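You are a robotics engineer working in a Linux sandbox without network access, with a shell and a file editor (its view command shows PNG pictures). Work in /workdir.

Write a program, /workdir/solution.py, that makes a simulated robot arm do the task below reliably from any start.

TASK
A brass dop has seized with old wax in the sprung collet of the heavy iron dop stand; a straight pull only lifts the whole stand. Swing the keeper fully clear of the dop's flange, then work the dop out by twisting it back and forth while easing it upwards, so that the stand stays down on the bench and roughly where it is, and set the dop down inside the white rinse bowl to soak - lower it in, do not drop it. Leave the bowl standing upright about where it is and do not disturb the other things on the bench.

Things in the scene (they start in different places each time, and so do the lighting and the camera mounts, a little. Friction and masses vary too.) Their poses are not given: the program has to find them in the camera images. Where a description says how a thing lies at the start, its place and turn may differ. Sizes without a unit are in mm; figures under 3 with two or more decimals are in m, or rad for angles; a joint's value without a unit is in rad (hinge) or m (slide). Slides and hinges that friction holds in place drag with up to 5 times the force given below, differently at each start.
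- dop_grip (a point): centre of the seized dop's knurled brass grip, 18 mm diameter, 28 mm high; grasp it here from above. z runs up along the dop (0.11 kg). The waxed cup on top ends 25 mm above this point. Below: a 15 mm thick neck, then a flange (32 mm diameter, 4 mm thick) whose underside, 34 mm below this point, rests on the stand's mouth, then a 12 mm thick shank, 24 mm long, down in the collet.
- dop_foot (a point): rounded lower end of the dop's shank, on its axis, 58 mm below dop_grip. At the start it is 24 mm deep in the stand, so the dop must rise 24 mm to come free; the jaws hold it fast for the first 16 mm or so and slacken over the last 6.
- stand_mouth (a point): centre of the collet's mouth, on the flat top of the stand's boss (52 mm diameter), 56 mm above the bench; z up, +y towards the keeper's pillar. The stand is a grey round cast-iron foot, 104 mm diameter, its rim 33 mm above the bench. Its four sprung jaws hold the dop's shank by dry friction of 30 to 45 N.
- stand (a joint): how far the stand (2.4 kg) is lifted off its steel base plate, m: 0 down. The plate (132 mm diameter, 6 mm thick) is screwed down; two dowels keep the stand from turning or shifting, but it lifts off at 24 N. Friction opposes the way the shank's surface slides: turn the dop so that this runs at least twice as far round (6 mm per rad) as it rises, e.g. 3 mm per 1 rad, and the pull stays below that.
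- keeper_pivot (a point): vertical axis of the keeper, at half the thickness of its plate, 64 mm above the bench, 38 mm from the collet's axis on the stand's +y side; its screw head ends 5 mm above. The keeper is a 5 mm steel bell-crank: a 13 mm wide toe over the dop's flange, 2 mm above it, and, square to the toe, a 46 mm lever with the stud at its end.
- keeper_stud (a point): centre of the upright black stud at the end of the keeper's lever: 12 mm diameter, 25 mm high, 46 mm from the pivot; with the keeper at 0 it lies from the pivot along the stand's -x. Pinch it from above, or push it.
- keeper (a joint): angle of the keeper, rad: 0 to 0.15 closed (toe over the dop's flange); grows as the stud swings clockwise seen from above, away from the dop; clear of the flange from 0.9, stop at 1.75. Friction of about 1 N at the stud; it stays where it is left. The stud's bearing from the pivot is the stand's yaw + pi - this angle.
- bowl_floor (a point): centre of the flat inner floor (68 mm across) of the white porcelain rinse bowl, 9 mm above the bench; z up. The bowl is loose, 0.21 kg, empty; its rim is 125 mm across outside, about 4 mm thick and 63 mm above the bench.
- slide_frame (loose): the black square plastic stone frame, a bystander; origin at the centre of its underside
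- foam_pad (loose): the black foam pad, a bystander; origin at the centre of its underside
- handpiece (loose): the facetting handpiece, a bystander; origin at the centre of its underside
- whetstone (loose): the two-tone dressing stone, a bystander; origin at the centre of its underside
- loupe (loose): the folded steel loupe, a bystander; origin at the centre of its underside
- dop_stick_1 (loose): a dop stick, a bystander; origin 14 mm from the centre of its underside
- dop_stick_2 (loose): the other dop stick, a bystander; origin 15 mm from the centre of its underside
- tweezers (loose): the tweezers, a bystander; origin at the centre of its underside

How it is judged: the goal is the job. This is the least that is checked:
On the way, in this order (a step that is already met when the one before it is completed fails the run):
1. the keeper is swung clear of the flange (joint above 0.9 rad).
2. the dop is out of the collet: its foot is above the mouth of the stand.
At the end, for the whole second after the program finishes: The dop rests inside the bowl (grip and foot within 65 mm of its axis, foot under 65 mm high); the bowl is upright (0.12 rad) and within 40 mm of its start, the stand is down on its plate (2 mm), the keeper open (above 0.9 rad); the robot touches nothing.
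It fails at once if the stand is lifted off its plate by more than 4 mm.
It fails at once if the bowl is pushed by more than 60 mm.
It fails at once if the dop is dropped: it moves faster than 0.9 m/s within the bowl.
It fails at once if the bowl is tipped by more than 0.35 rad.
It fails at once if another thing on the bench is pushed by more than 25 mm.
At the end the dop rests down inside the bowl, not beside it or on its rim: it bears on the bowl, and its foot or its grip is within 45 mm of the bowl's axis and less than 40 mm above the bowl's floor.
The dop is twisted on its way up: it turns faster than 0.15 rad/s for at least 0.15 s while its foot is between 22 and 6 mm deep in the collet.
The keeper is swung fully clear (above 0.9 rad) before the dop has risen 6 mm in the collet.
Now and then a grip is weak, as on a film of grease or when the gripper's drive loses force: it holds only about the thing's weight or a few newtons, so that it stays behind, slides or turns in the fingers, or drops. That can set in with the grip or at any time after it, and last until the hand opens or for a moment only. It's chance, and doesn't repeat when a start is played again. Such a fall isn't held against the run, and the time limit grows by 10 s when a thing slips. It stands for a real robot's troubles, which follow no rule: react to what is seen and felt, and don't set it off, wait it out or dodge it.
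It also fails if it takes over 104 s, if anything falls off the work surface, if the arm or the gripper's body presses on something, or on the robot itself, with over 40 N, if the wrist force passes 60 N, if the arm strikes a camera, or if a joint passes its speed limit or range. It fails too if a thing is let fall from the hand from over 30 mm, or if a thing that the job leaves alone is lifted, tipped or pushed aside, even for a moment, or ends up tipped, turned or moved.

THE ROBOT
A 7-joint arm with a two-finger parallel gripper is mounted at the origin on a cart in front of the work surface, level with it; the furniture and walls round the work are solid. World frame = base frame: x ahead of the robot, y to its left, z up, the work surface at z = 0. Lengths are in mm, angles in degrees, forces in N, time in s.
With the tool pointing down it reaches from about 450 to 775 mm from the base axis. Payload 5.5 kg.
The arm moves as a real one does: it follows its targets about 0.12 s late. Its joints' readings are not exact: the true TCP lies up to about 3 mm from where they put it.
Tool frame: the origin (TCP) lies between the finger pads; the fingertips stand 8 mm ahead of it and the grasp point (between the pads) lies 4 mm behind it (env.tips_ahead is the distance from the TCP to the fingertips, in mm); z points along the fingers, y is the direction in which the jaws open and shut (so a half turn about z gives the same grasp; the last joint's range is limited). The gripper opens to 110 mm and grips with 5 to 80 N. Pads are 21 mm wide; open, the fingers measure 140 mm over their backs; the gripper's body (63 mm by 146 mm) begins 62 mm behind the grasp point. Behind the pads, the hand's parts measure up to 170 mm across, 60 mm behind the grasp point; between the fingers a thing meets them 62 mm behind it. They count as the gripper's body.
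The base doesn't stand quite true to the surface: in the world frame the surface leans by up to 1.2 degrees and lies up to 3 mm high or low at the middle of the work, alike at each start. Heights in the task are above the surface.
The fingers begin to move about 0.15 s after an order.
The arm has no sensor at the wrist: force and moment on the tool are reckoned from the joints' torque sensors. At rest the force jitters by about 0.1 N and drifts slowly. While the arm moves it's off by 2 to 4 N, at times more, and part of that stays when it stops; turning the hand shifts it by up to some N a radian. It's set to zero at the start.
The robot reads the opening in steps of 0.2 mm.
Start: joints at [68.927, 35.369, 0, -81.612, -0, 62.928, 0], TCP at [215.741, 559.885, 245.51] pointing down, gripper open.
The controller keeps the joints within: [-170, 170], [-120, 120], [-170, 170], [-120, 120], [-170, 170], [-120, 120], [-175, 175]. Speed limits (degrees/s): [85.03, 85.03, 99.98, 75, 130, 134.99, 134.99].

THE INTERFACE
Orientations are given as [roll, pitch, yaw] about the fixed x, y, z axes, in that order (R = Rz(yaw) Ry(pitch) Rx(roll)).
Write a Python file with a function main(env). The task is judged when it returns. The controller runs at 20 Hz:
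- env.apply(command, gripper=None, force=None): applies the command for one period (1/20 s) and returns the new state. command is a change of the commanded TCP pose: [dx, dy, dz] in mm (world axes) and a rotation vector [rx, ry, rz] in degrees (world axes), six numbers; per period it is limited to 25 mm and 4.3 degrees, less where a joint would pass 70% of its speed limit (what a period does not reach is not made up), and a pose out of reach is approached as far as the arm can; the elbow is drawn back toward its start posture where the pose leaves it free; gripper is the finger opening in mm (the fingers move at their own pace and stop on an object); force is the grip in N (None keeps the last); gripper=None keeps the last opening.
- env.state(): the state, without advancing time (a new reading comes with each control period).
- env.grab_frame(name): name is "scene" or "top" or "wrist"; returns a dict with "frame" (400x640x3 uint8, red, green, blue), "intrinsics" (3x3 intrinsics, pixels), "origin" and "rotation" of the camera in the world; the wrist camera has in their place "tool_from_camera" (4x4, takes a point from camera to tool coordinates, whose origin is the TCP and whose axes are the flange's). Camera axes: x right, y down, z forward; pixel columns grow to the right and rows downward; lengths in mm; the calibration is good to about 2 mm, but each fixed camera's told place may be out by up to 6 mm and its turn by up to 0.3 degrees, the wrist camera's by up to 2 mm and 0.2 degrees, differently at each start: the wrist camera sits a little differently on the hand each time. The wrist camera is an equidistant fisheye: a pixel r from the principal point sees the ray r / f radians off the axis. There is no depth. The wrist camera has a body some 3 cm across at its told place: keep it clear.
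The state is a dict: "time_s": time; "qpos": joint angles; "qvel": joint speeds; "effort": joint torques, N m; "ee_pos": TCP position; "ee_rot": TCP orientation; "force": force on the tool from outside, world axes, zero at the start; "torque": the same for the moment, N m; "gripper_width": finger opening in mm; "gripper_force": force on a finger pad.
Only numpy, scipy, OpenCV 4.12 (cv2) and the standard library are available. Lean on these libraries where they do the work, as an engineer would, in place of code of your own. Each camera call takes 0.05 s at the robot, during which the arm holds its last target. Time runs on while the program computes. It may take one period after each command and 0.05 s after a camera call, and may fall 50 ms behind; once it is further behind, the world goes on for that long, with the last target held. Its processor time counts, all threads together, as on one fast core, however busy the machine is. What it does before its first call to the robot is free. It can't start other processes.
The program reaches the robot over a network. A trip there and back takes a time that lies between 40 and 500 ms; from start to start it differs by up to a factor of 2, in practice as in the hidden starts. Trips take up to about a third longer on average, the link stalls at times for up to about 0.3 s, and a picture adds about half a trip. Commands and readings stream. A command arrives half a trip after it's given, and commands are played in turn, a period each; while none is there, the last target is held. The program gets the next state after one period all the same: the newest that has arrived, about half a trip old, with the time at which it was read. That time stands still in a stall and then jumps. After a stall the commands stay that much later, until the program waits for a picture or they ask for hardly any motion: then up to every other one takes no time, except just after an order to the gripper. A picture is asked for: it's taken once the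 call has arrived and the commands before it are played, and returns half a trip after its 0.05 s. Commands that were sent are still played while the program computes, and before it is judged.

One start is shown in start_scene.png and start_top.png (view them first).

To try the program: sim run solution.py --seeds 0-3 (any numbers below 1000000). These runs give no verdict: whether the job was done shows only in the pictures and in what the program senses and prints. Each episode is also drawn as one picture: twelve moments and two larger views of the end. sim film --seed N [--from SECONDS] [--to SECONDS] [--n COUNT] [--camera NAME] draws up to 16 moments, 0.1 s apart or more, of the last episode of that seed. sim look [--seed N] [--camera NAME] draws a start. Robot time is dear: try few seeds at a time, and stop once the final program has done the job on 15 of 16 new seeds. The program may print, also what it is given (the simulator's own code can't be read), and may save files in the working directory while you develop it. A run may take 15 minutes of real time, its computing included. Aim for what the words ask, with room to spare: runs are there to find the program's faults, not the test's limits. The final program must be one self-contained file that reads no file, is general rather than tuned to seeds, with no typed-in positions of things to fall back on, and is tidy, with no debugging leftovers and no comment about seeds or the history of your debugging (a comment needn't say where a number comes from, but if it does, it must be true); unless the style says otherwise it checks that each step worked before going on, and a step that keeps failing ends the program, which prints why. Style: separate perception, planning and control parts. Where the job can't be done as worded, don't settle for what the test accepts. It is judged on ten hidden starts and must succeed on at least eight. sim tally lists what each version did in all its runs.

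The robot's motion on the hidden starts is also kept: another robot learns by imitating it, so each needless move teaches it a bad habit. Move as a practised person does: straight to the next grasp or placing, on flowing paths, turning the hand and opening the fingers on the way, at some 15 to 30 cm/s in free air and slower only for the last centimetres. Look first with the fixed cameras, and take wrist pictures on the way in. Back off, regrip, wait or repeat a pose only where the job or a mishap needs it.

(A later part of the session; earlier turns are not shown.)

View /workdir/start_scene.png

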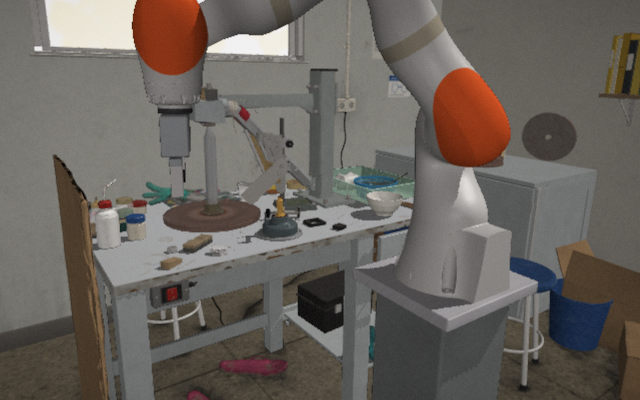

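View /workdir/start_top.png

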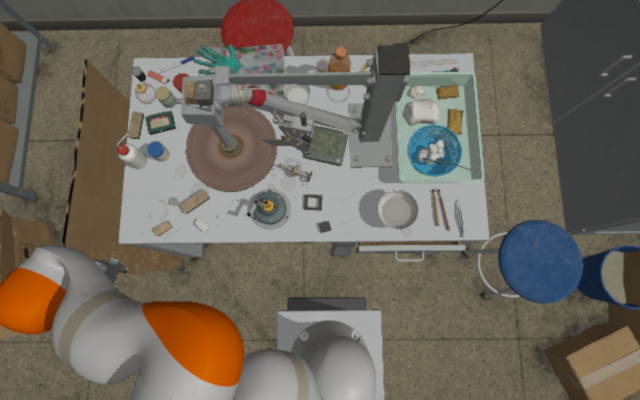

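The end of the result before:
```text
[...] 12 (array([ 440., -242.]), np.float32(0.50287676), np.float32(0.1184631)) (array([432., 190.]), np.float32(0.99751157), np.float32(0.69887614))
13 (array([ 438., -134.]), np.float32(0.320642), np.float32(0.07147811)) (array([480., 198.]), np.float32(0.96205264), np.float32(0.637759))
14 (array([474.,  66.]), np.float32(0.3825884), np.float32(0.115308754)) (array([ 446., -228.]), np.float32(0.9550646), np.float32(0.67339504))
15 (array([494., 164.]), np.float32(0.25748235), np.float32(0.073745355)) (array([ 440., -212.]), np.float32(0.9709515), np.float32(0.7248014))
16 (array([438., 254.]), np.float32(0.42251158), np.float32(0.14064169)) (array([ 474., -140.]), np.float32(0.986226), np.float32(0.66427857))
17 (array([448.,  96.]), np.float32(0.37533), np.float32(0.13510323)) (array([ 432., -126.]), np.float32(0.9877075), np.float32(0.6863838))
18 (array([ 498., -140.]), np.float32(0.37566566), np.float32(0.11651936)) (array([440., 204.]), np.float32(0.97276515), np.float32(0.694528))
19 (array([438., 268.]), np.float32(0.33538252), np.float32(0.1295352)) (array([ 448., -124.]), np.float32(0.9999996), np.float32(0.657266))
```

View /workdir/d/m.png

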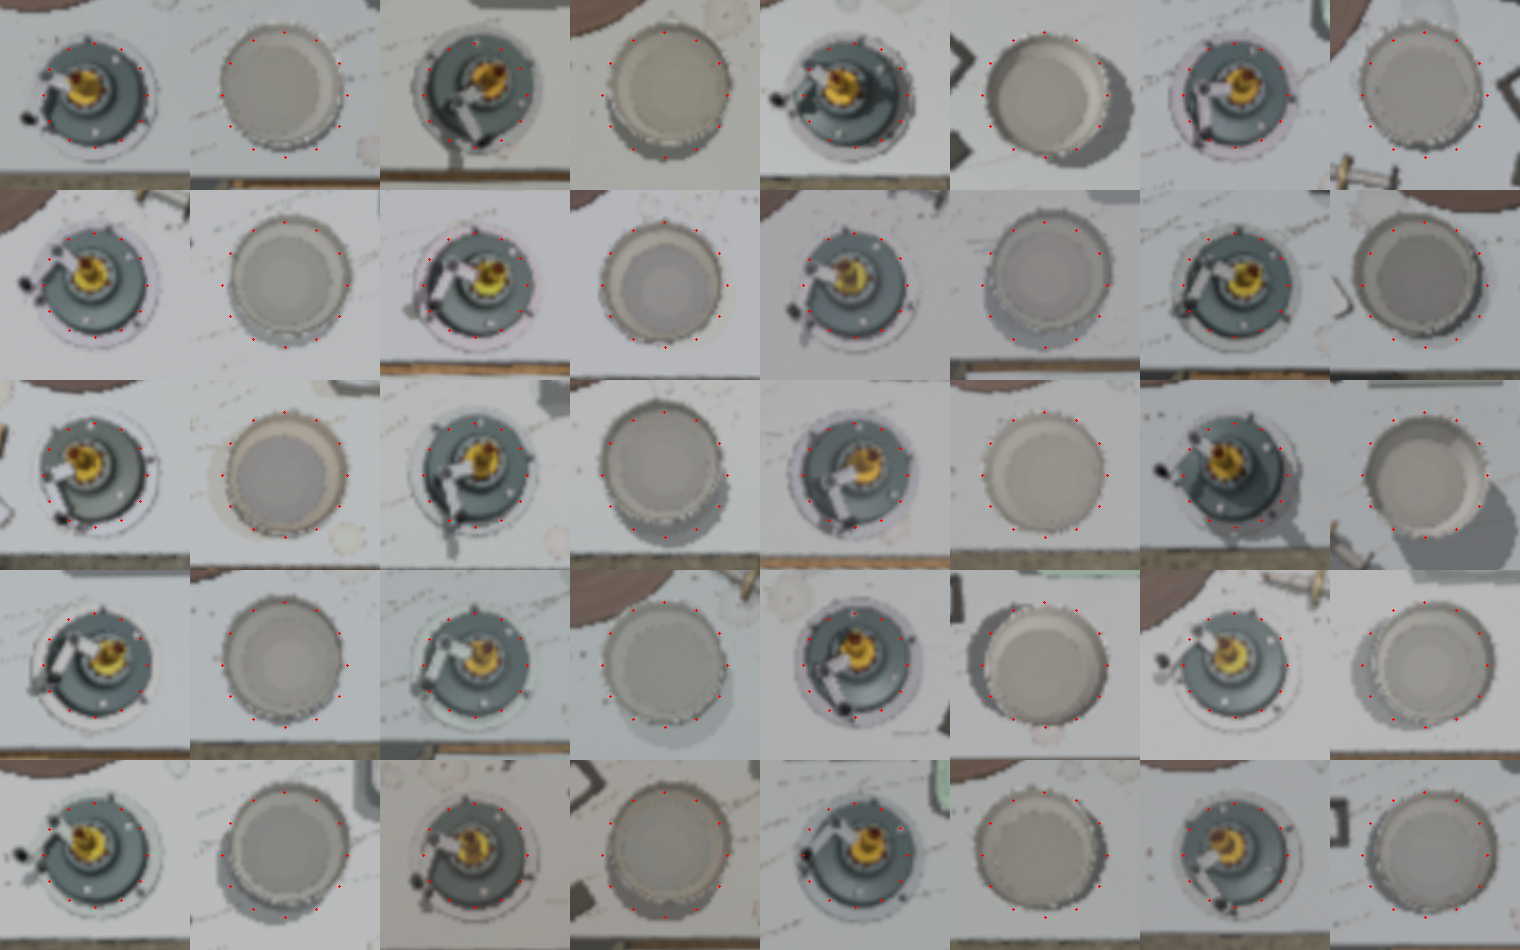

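```bash
cd /workdir; cat > base.py <<'E'
import numpy as np, pickle, zlib, cv2
from scipy.spatial.transform import Rotation as Rot
E
sed -n '/^def proj/,/^def rect/p' rect.py | head -n -1 >> base.py; sed -n '/^STEP/,/^if __name/p' top.py | head -n -1 >> base.py
cat >> base.py <<'E'
def down(yaw): return Rot.from_euler('xyz',[180,0,yaw],degrees=True)
class A:
    def __init__(s,env):
        s.env=env; st=env.state(); s.p=st['ee_pos'].copy(); s.R=Rot.from_euler('xyz',st['ee_rot'],degrees=True); s.log=[]; s.pics=[]
    def step(s,p,R,g=None,f=None):
        st=s.env.apply(np.r_[p-s.p,(R*s.R.inv()).as_rotvec(degrees=True)],gripper=g,force=f); s.p=np.array(p,float); s.R=R; s.log.append((s.p,R.as_euler('xyz',degrees=True),st)); return st
    def move(s,p,R,T,g=None,f=None):
        p0,R0=s.p,s.R; rv=(R*R0.inv()).as_rotvec(); n=int(T*20)
        for i in range(1,n+1):
            u=(1-np.cos(np.pi*i/n))/2; s.step(p0+u*(np.array(p)-p0),Rot.from_rotvec(rv*u)*R0,g,f)
    def hold(s,n,g=None,f=None):
        for i in range(n): s.step(s.p,s.R,g,f)
    def pic(s):
        f=s.env.grab_frame('wrist'); f['st']=s.env.state(); f['cmd']=(s.p,s.R.as_matrix()); s.hold(6); f['st2']=s.env.state(); s.pics.append(f)
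        print(s.p,f['st']['ee_pos']-s.p,f['st2']['ee_pos']-s.p,f['st2']['qpos'],f['st2']['force'],f['st']['time_s'])
E
cp base.py probe.py; cat >> probe.py <<'E'
def main(env):
    np.set_printoptions(precision=2,suppress=True,linewidth=200)
    a=A(env); t=env.grab_frame('top'); s=find_stand(t)[0]; b=find_bowl(t,s)[0]
    a.pic()
    a.move([*s,190],down(-180),3,g=40); a.pic()
    a.move([*s,140],down(-180),.7); a.pic()
    a.move([*s,140],down(-110),1.4); a.pic()
    a.move([*s,140],down(-250),2.8); a.pic()
    a.move([*s,170],down(-180),1.4,g=18); a.pic()
    a.move([*b,170],down(-180),2.5,g=0); a.pic()
    a.move([*b,110],down(-180),.8,g=80); a.pic()
    k=zlib.crc32(t['origin'].tobytes())
    pickle.dump(dict(pics=a.pics,log=a.log,s=s,b=b),open(f'/workdir/d/w_{k}.pkl','wb')); print('KEY',k)
E
cat > run.sh <<'E'
#!/bin/bash
# run.sh prog seeds prefix
sim run $1 --seeds $2 > d/log 2>&1; grep -v KEY d/log
awk '/^seed/{s=$2} /KEY/{print s,$2}' d/log | while read s k; do mv d/w_$k.pkl d/$3${s%:}.pkl; done
E
chmod +x run.sh; ./run.sh probe.py 0-1 w
python3 -c "
import cv2,numpy as np,pickle
im=[f['frame'][...,::-1] for f in pickle.load(open('d/w0.pkl','rb'))['pics']]+[pickle.load(open('d/w1.pkl','rb'))['pics'][2]['frame'][...,::-1]]
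cv2.imwrite('d/m.png',np.vstack([np.hstack(im[i:i+3]) for i in range(0,9,3)]))"
```

View /workdir/d/m.png

```text
seed 0: ran (18.43 s, 0.06 s of it while the program computed)
  peaks (forces smoothed over 0.04 s; joint_speed as a share of its limit): {'wrist_N': 1.0, 'joint_speed': 0.5}
  printed:
    [215.74 559.89 245.51] [ 0.   -0.01 -0.  ] [ 0.01 -0.   -0.  ] [ 68.93  35.37  -0.   -81.61   0.    62.93   0.  ] [ 0.14 -0.02  0.19] 0.45
    [440. 246. 190.] [-0.14  0.19  0.04] [-0.    0.01 -0.  ] [  38.43   29.27  -11.92 -102.23    7.66   49.29   22.98] [ 4.4  -4.44 -0.18] 3.975
    [440. 246. 140.] [-0.07 -0.06  0.57] [ 0. -0. -0.] [  35.23   33.91   -7.81 -103.63    6.4    42.89   24.03] [ 4.29 -6.26  0.39] 5.2
    [440. 246. 140.] [-0.   -0.01 -0.01] [ 0.   -0.01 -0.01] [  22.32   33.98    8.95 -103.63   -7.33   42.95  -34.86] [-1.06  0.78 -0.55] 7.125
    [440. 246. 140.] [-0.   -0.01 -0.  ] [-0.01  0.01 -0.  ] [  43.46   35.    -18.62 -103.63   15.33   43.83   86.85] [  1.8  -12.64   0.15] 10.45
    [440. 246. 170.] [ 0.02 -0.02 -0.1 ] [ 0. -0. -0.] [  27.47   30.7     2.25 -102.89   -1.58   46.44   30.49] [ 4.56 -4.45 -0.69] 12.375
    [ 440. -146.  170.] [-0.01  0.35 -0.01] [ 0. -0.  0.] [ -15.79   26.64   -3.17 -109.86    2.06   43.55  -20.11] [ 4.86 -5.6  -0.97] 15.4
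    [ 440. -146.  110.] [-0.08  0.02  0.63] [ 0. -0.  0.] [ -16.37   33.37   -2.47 -111.08    2.33   35.6   -20.33] [ 4.91 -5.03 -0.91] 16.7167
seed 1: ran (18.92 s, 0.05 s of it while the program computed)
  peaks (forces smoothed over 0.04 s; joint_speed as a share of its limit): {'wrist_N': 2.09, 'joint_speed': 0.52}
  printed:
    [215.74 559.88 245.51] [-0.    0.01  0.  ] [0. 0. 0.] [ 68.93  35.37   0.   -81.61   0.    62.93  -0.  ] [-0.07  0.12  0.09] 0.5333
    [ 428. -206.  190.] [22.11 12.59  9.2 ] [22.25 12.28  9.16] [  -4.66   28.85  -23.73 -103.43   13.84   51.68  -34.61] [-5.84  1.81 -1.04] 4.1083
    [ 428. -206.  140.] [22.17 12.26  9.6 ] [22.25 12.26  9.18] [ -10.72   32.81  -15.95 -105.01   11.68   44.85  -32.71] [-5.31  0.61  1.45] 5.3833
    [ 428. -206.  140.] [22.24 12.23  9.18] [22.26 12.26  9.18] [ -25.43   31.46    3.52 -105.84   -4.31   42.88  -89.26] [-0.39  0.31  0.99] 7.3667
    [ 428. -206.  140.] [22.25 12.25  9.18] [22.25 12.27  9.17] [  -7.95   33.25  -20.41 -105.32   16.88   45.09   32.54] [-5.96  5.7   0.04] 10.7417
    [ 428. -206.  170.] [22.26 12.24  9.12] [22.26 12.27  9.18] [ -23.41   28.89    0.4  -104.16   -0.7    47.99  -22.58] [-5.8   1.38  0.66] 12.725
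    [452. 190. 170.] [22.21 11.99  9.17] [22.25 12.25  9.18] [ 19.73  31.54   4.07 -99.74  -2.09  49.77  24.59] [-6.32  0.3  -0.48] 15.8
    [452. 190. 110.] [22.17 12.23  9.56] [22.25 12.24  9.18] [  20.83   37.38    2.63 -101.08   -1.59   42.55   24.11] [-5.23  1.68  1.08] 17.175
seed 0 drawn, picture: /workdir/pics/film_23_0.png
seed 1 drawn, picture: /workdir/pics/film_23_1.png
2 run
```

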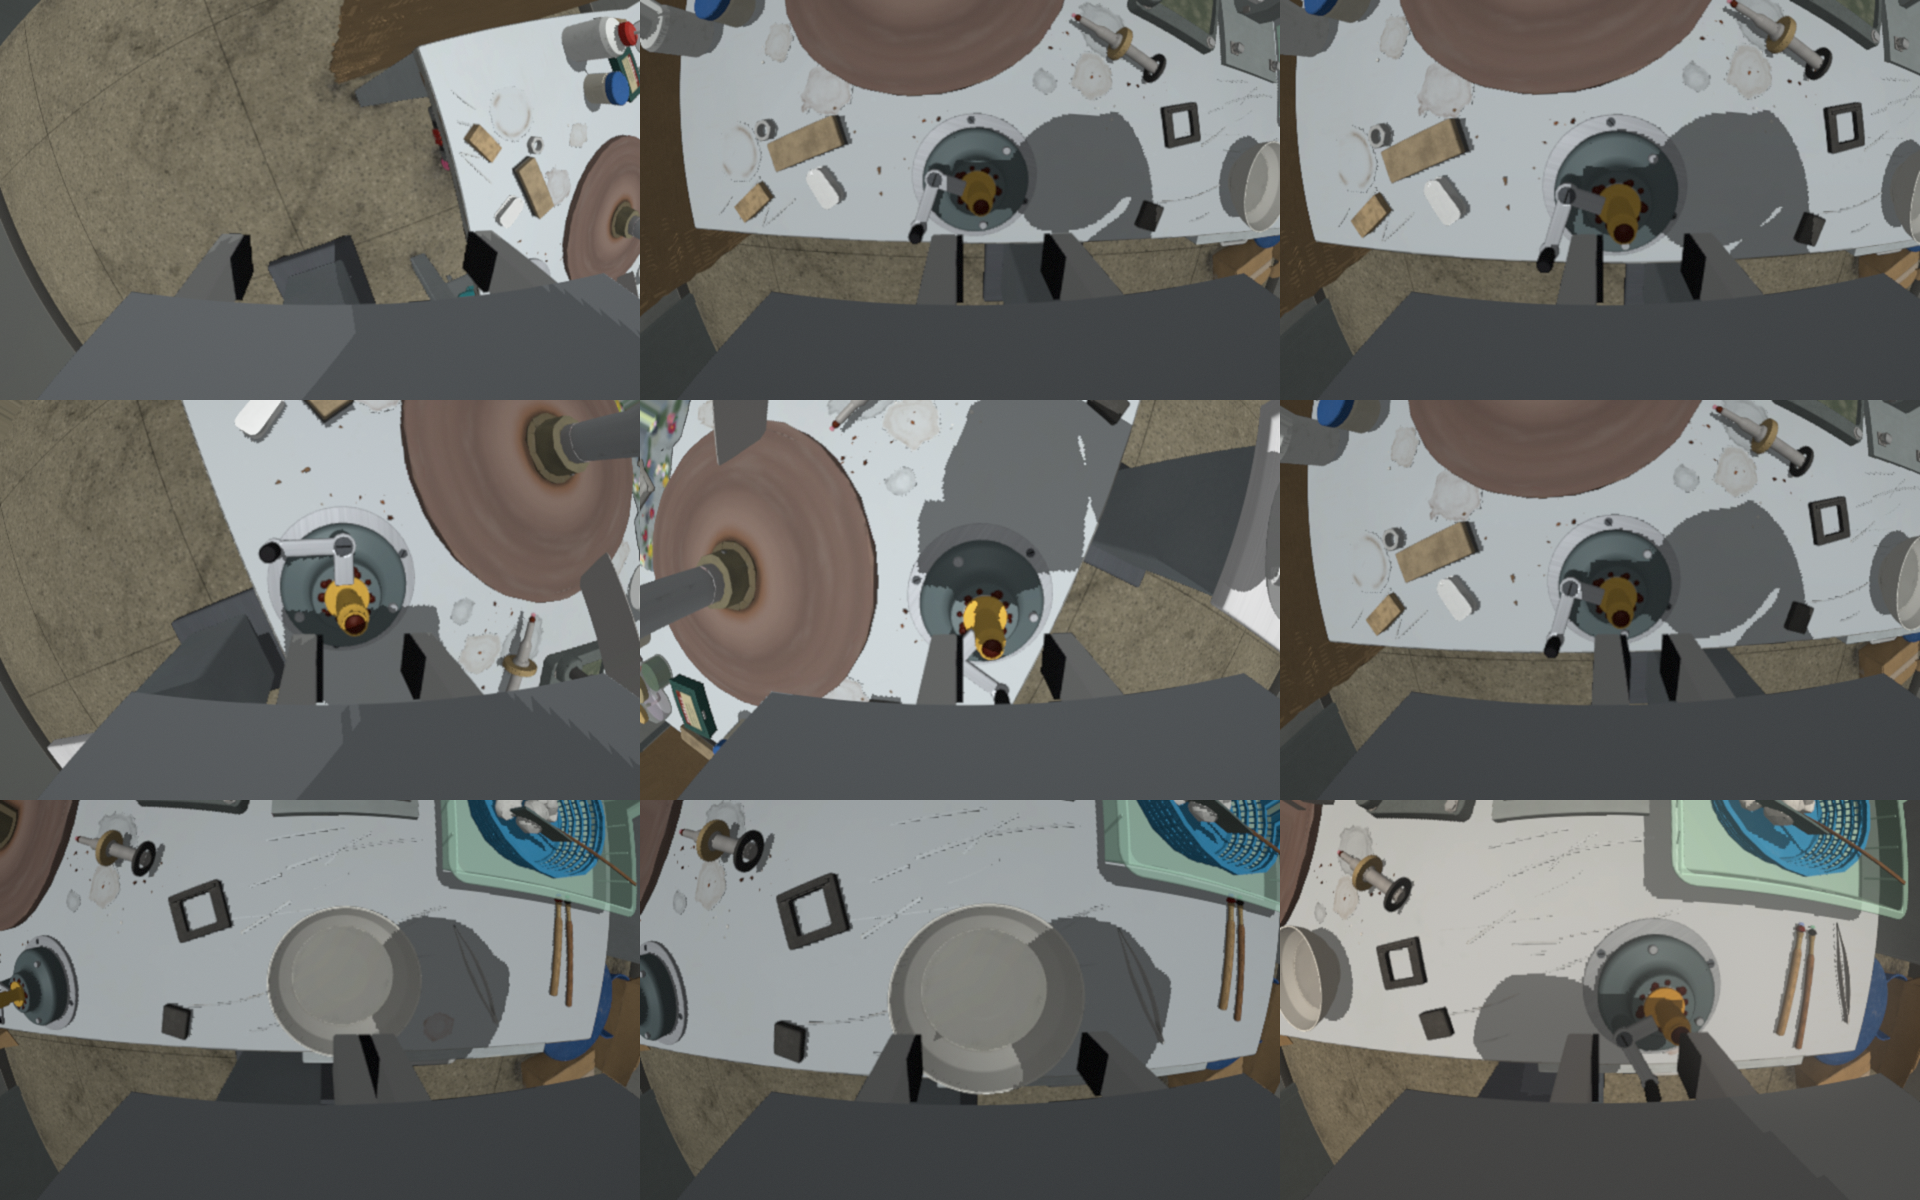

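```bash
cd /workdir; python3 -c "
import cv2,numpy as np,pickle
a=pickle.load(open('d/w0.pkl','rb'))['pics'];b=pickle.load(open('d/w1.pkl','rb'))['pics']
im=[cv2.resize((255*(f['frame'][90:320,235:455,::-1]/255)**.7).astype('u1'),None,fx=4,fy=4,interpolation=cv2.INTER_CUBIC) for f in (a[2],a[3],b[3],b[5])]
cv2.imwrite('d/m.png',np.vstack([np.hstack(im[i:i+2]) for i in (0,2)]))
print(a[0]['tool_from_camera'],b[0]['tool_from_camera'],a[0]['intrinsics'],b[0]['intrinsics'],[f['st']['gripper_width'] for f in a])"
```

View /workdir/d/m.png

View /workdir/pics/film_23_0.png

```text
[[ 3.40178489e-05  9.66172104e-01  2.57898167e-01 -6.52247448e+01]
 [-9.99999927e-01 -6.55057264e-05  3.77310366e-04  1.90167671e+01]
 [ 3.81440557e-04 -2.57898161e-01  9.66172031e-01 -1.29020158e+02]
 [ 0.00000000e+00  0.00000000e+00  0.00000000e+00  1.00000000e+00]] [[ 3.40178489e-05  9.66172104e-01  2.57898167e-01 -6.52248345e+01]
 [-9.99999927e-01 -6.55057264e-05  3.77310366e-04  1.90177375e+01]
 [ 3.81440557e-04 -2.57898161e-01  9.66172031e-01 -1.29019334e+02]
 [ 0.00000000e+00  0.00000000e+00  0.00000000e+00  1.00000000e+00]] [[309.70691629   0.         321.98731056]
 [  0.         309.70691629 194.51966249]
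 [  0.           0.           1.        ]] [[309.70691629   0.         321.98731056]
 [  0.         309.70691629 194.51966249]
 [  0.           0.           1.        ]] [110.594, 39.93, 39.93, 39.93, 39.93, 17.908, 0.484, 80.102]
```

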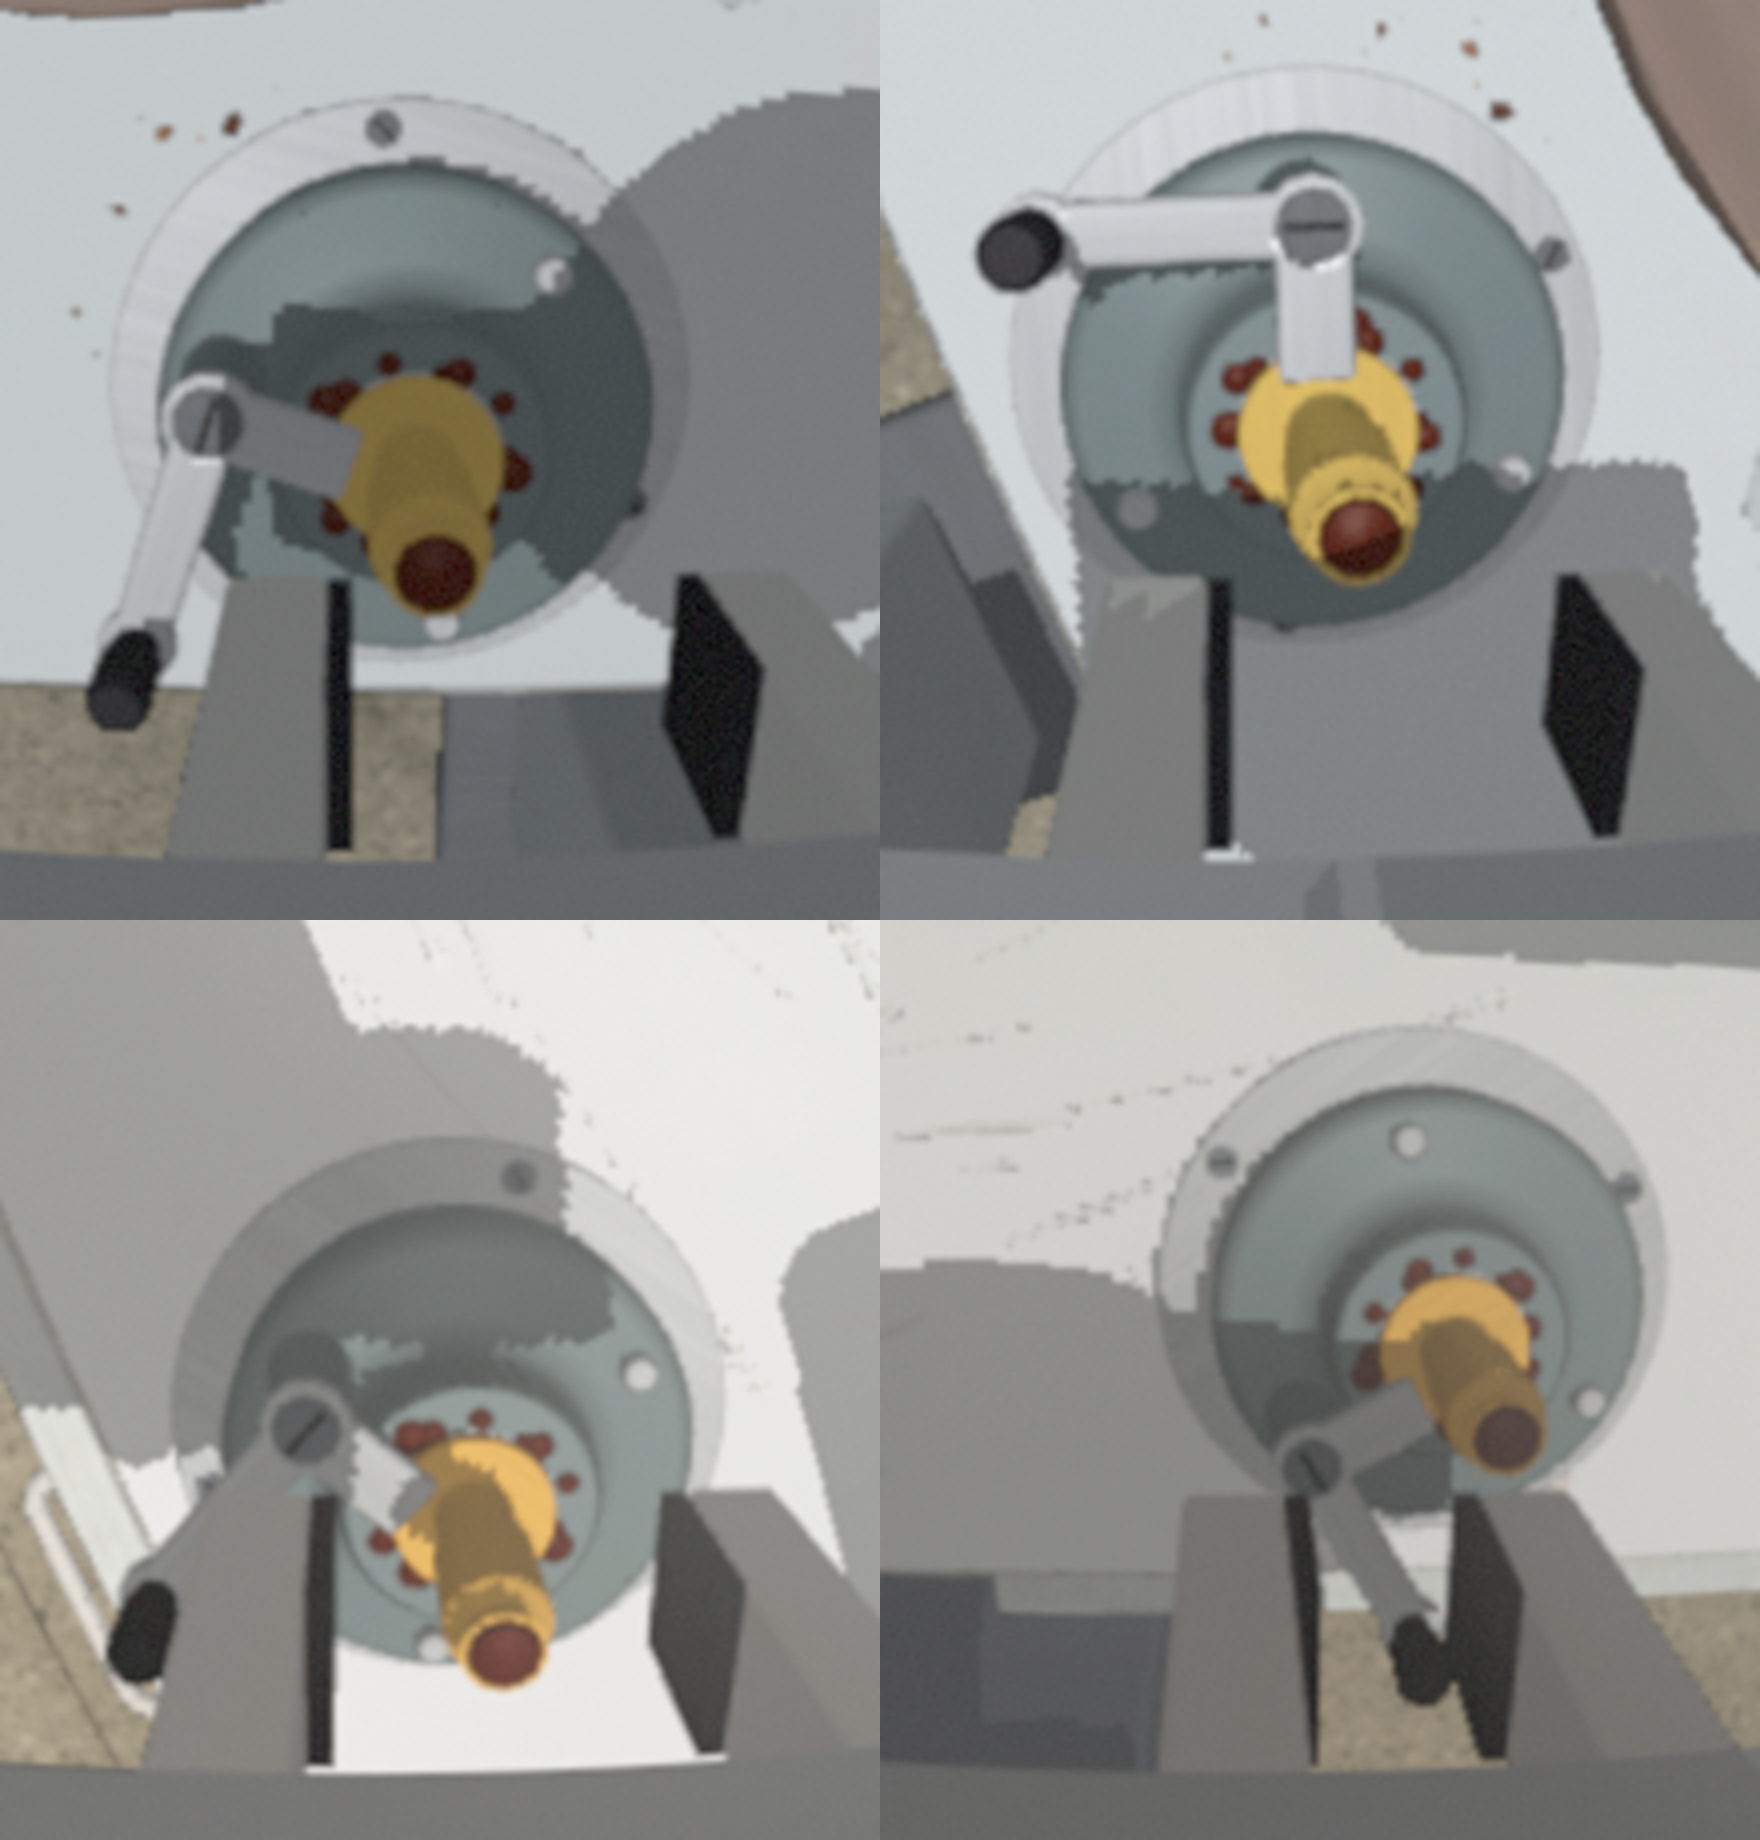

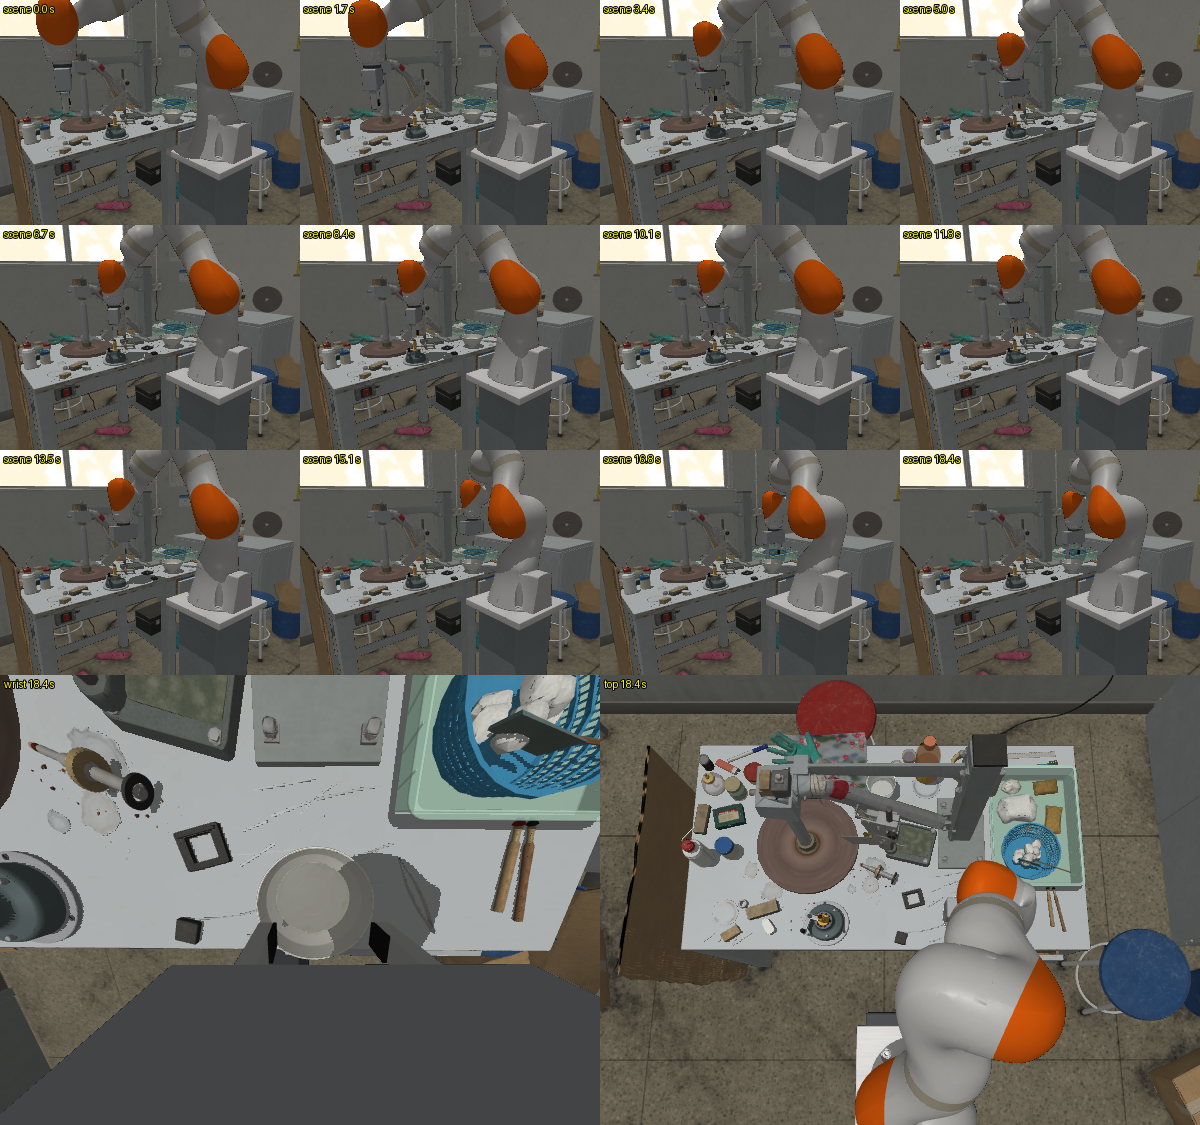

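```bash
cd /workdir; cat > geo.py <<'E'
import cv2,numpy as np,pickle
from scipy.spatial.transform import Rotation as Rot
def ptool(f,P,dt=0):
    T=f['tool_from_camera']; c=(P-T[:3,3]-dt)@T[:3,:3]; K=f['intrinsics']
    r=np.hypot(c[...,0],c[...,1])+1e-9
    return c[...,:2]*(np.arctan2(r,c[...,2])/r*K[0,0])[...,None]+K[:2,2]
a=pickle.load(open('d/w0.pkl','rb'))['pics'];b=pickle.load(open('d/w1.pkl','rb'))['pics']
ims=[]
for f in (a[0],a[1],a[7],b[0],b[1],b[7]):
    S=4; im=cv2.resize((255*(f['frame'][220:320,170:560,::-1]/255)**.5).astype('u1'),None,fx=S,fy=S,interpolation=cv2.INTER_CUBIC)
    w=f['st']['gripper_width']/2
    for s in(-1,1):
      for x in(-10.5,10.5):
        for y in (w,w+2.5):
          for z in(8,-16):
            u=(ptool(f,np.array([x,s*y,z]))-[170,220]+.5)*S-.5; cv2.circle(im,tuple(int(v) for v in u.round()),2,(0,0,255) if z>0 else (0,255,0),-1)
    ims.append(im)
cv2.imwrite('d/m.png',np.vstack(ims))
E
python3 geo.py
```

View /workdir/d/m.png

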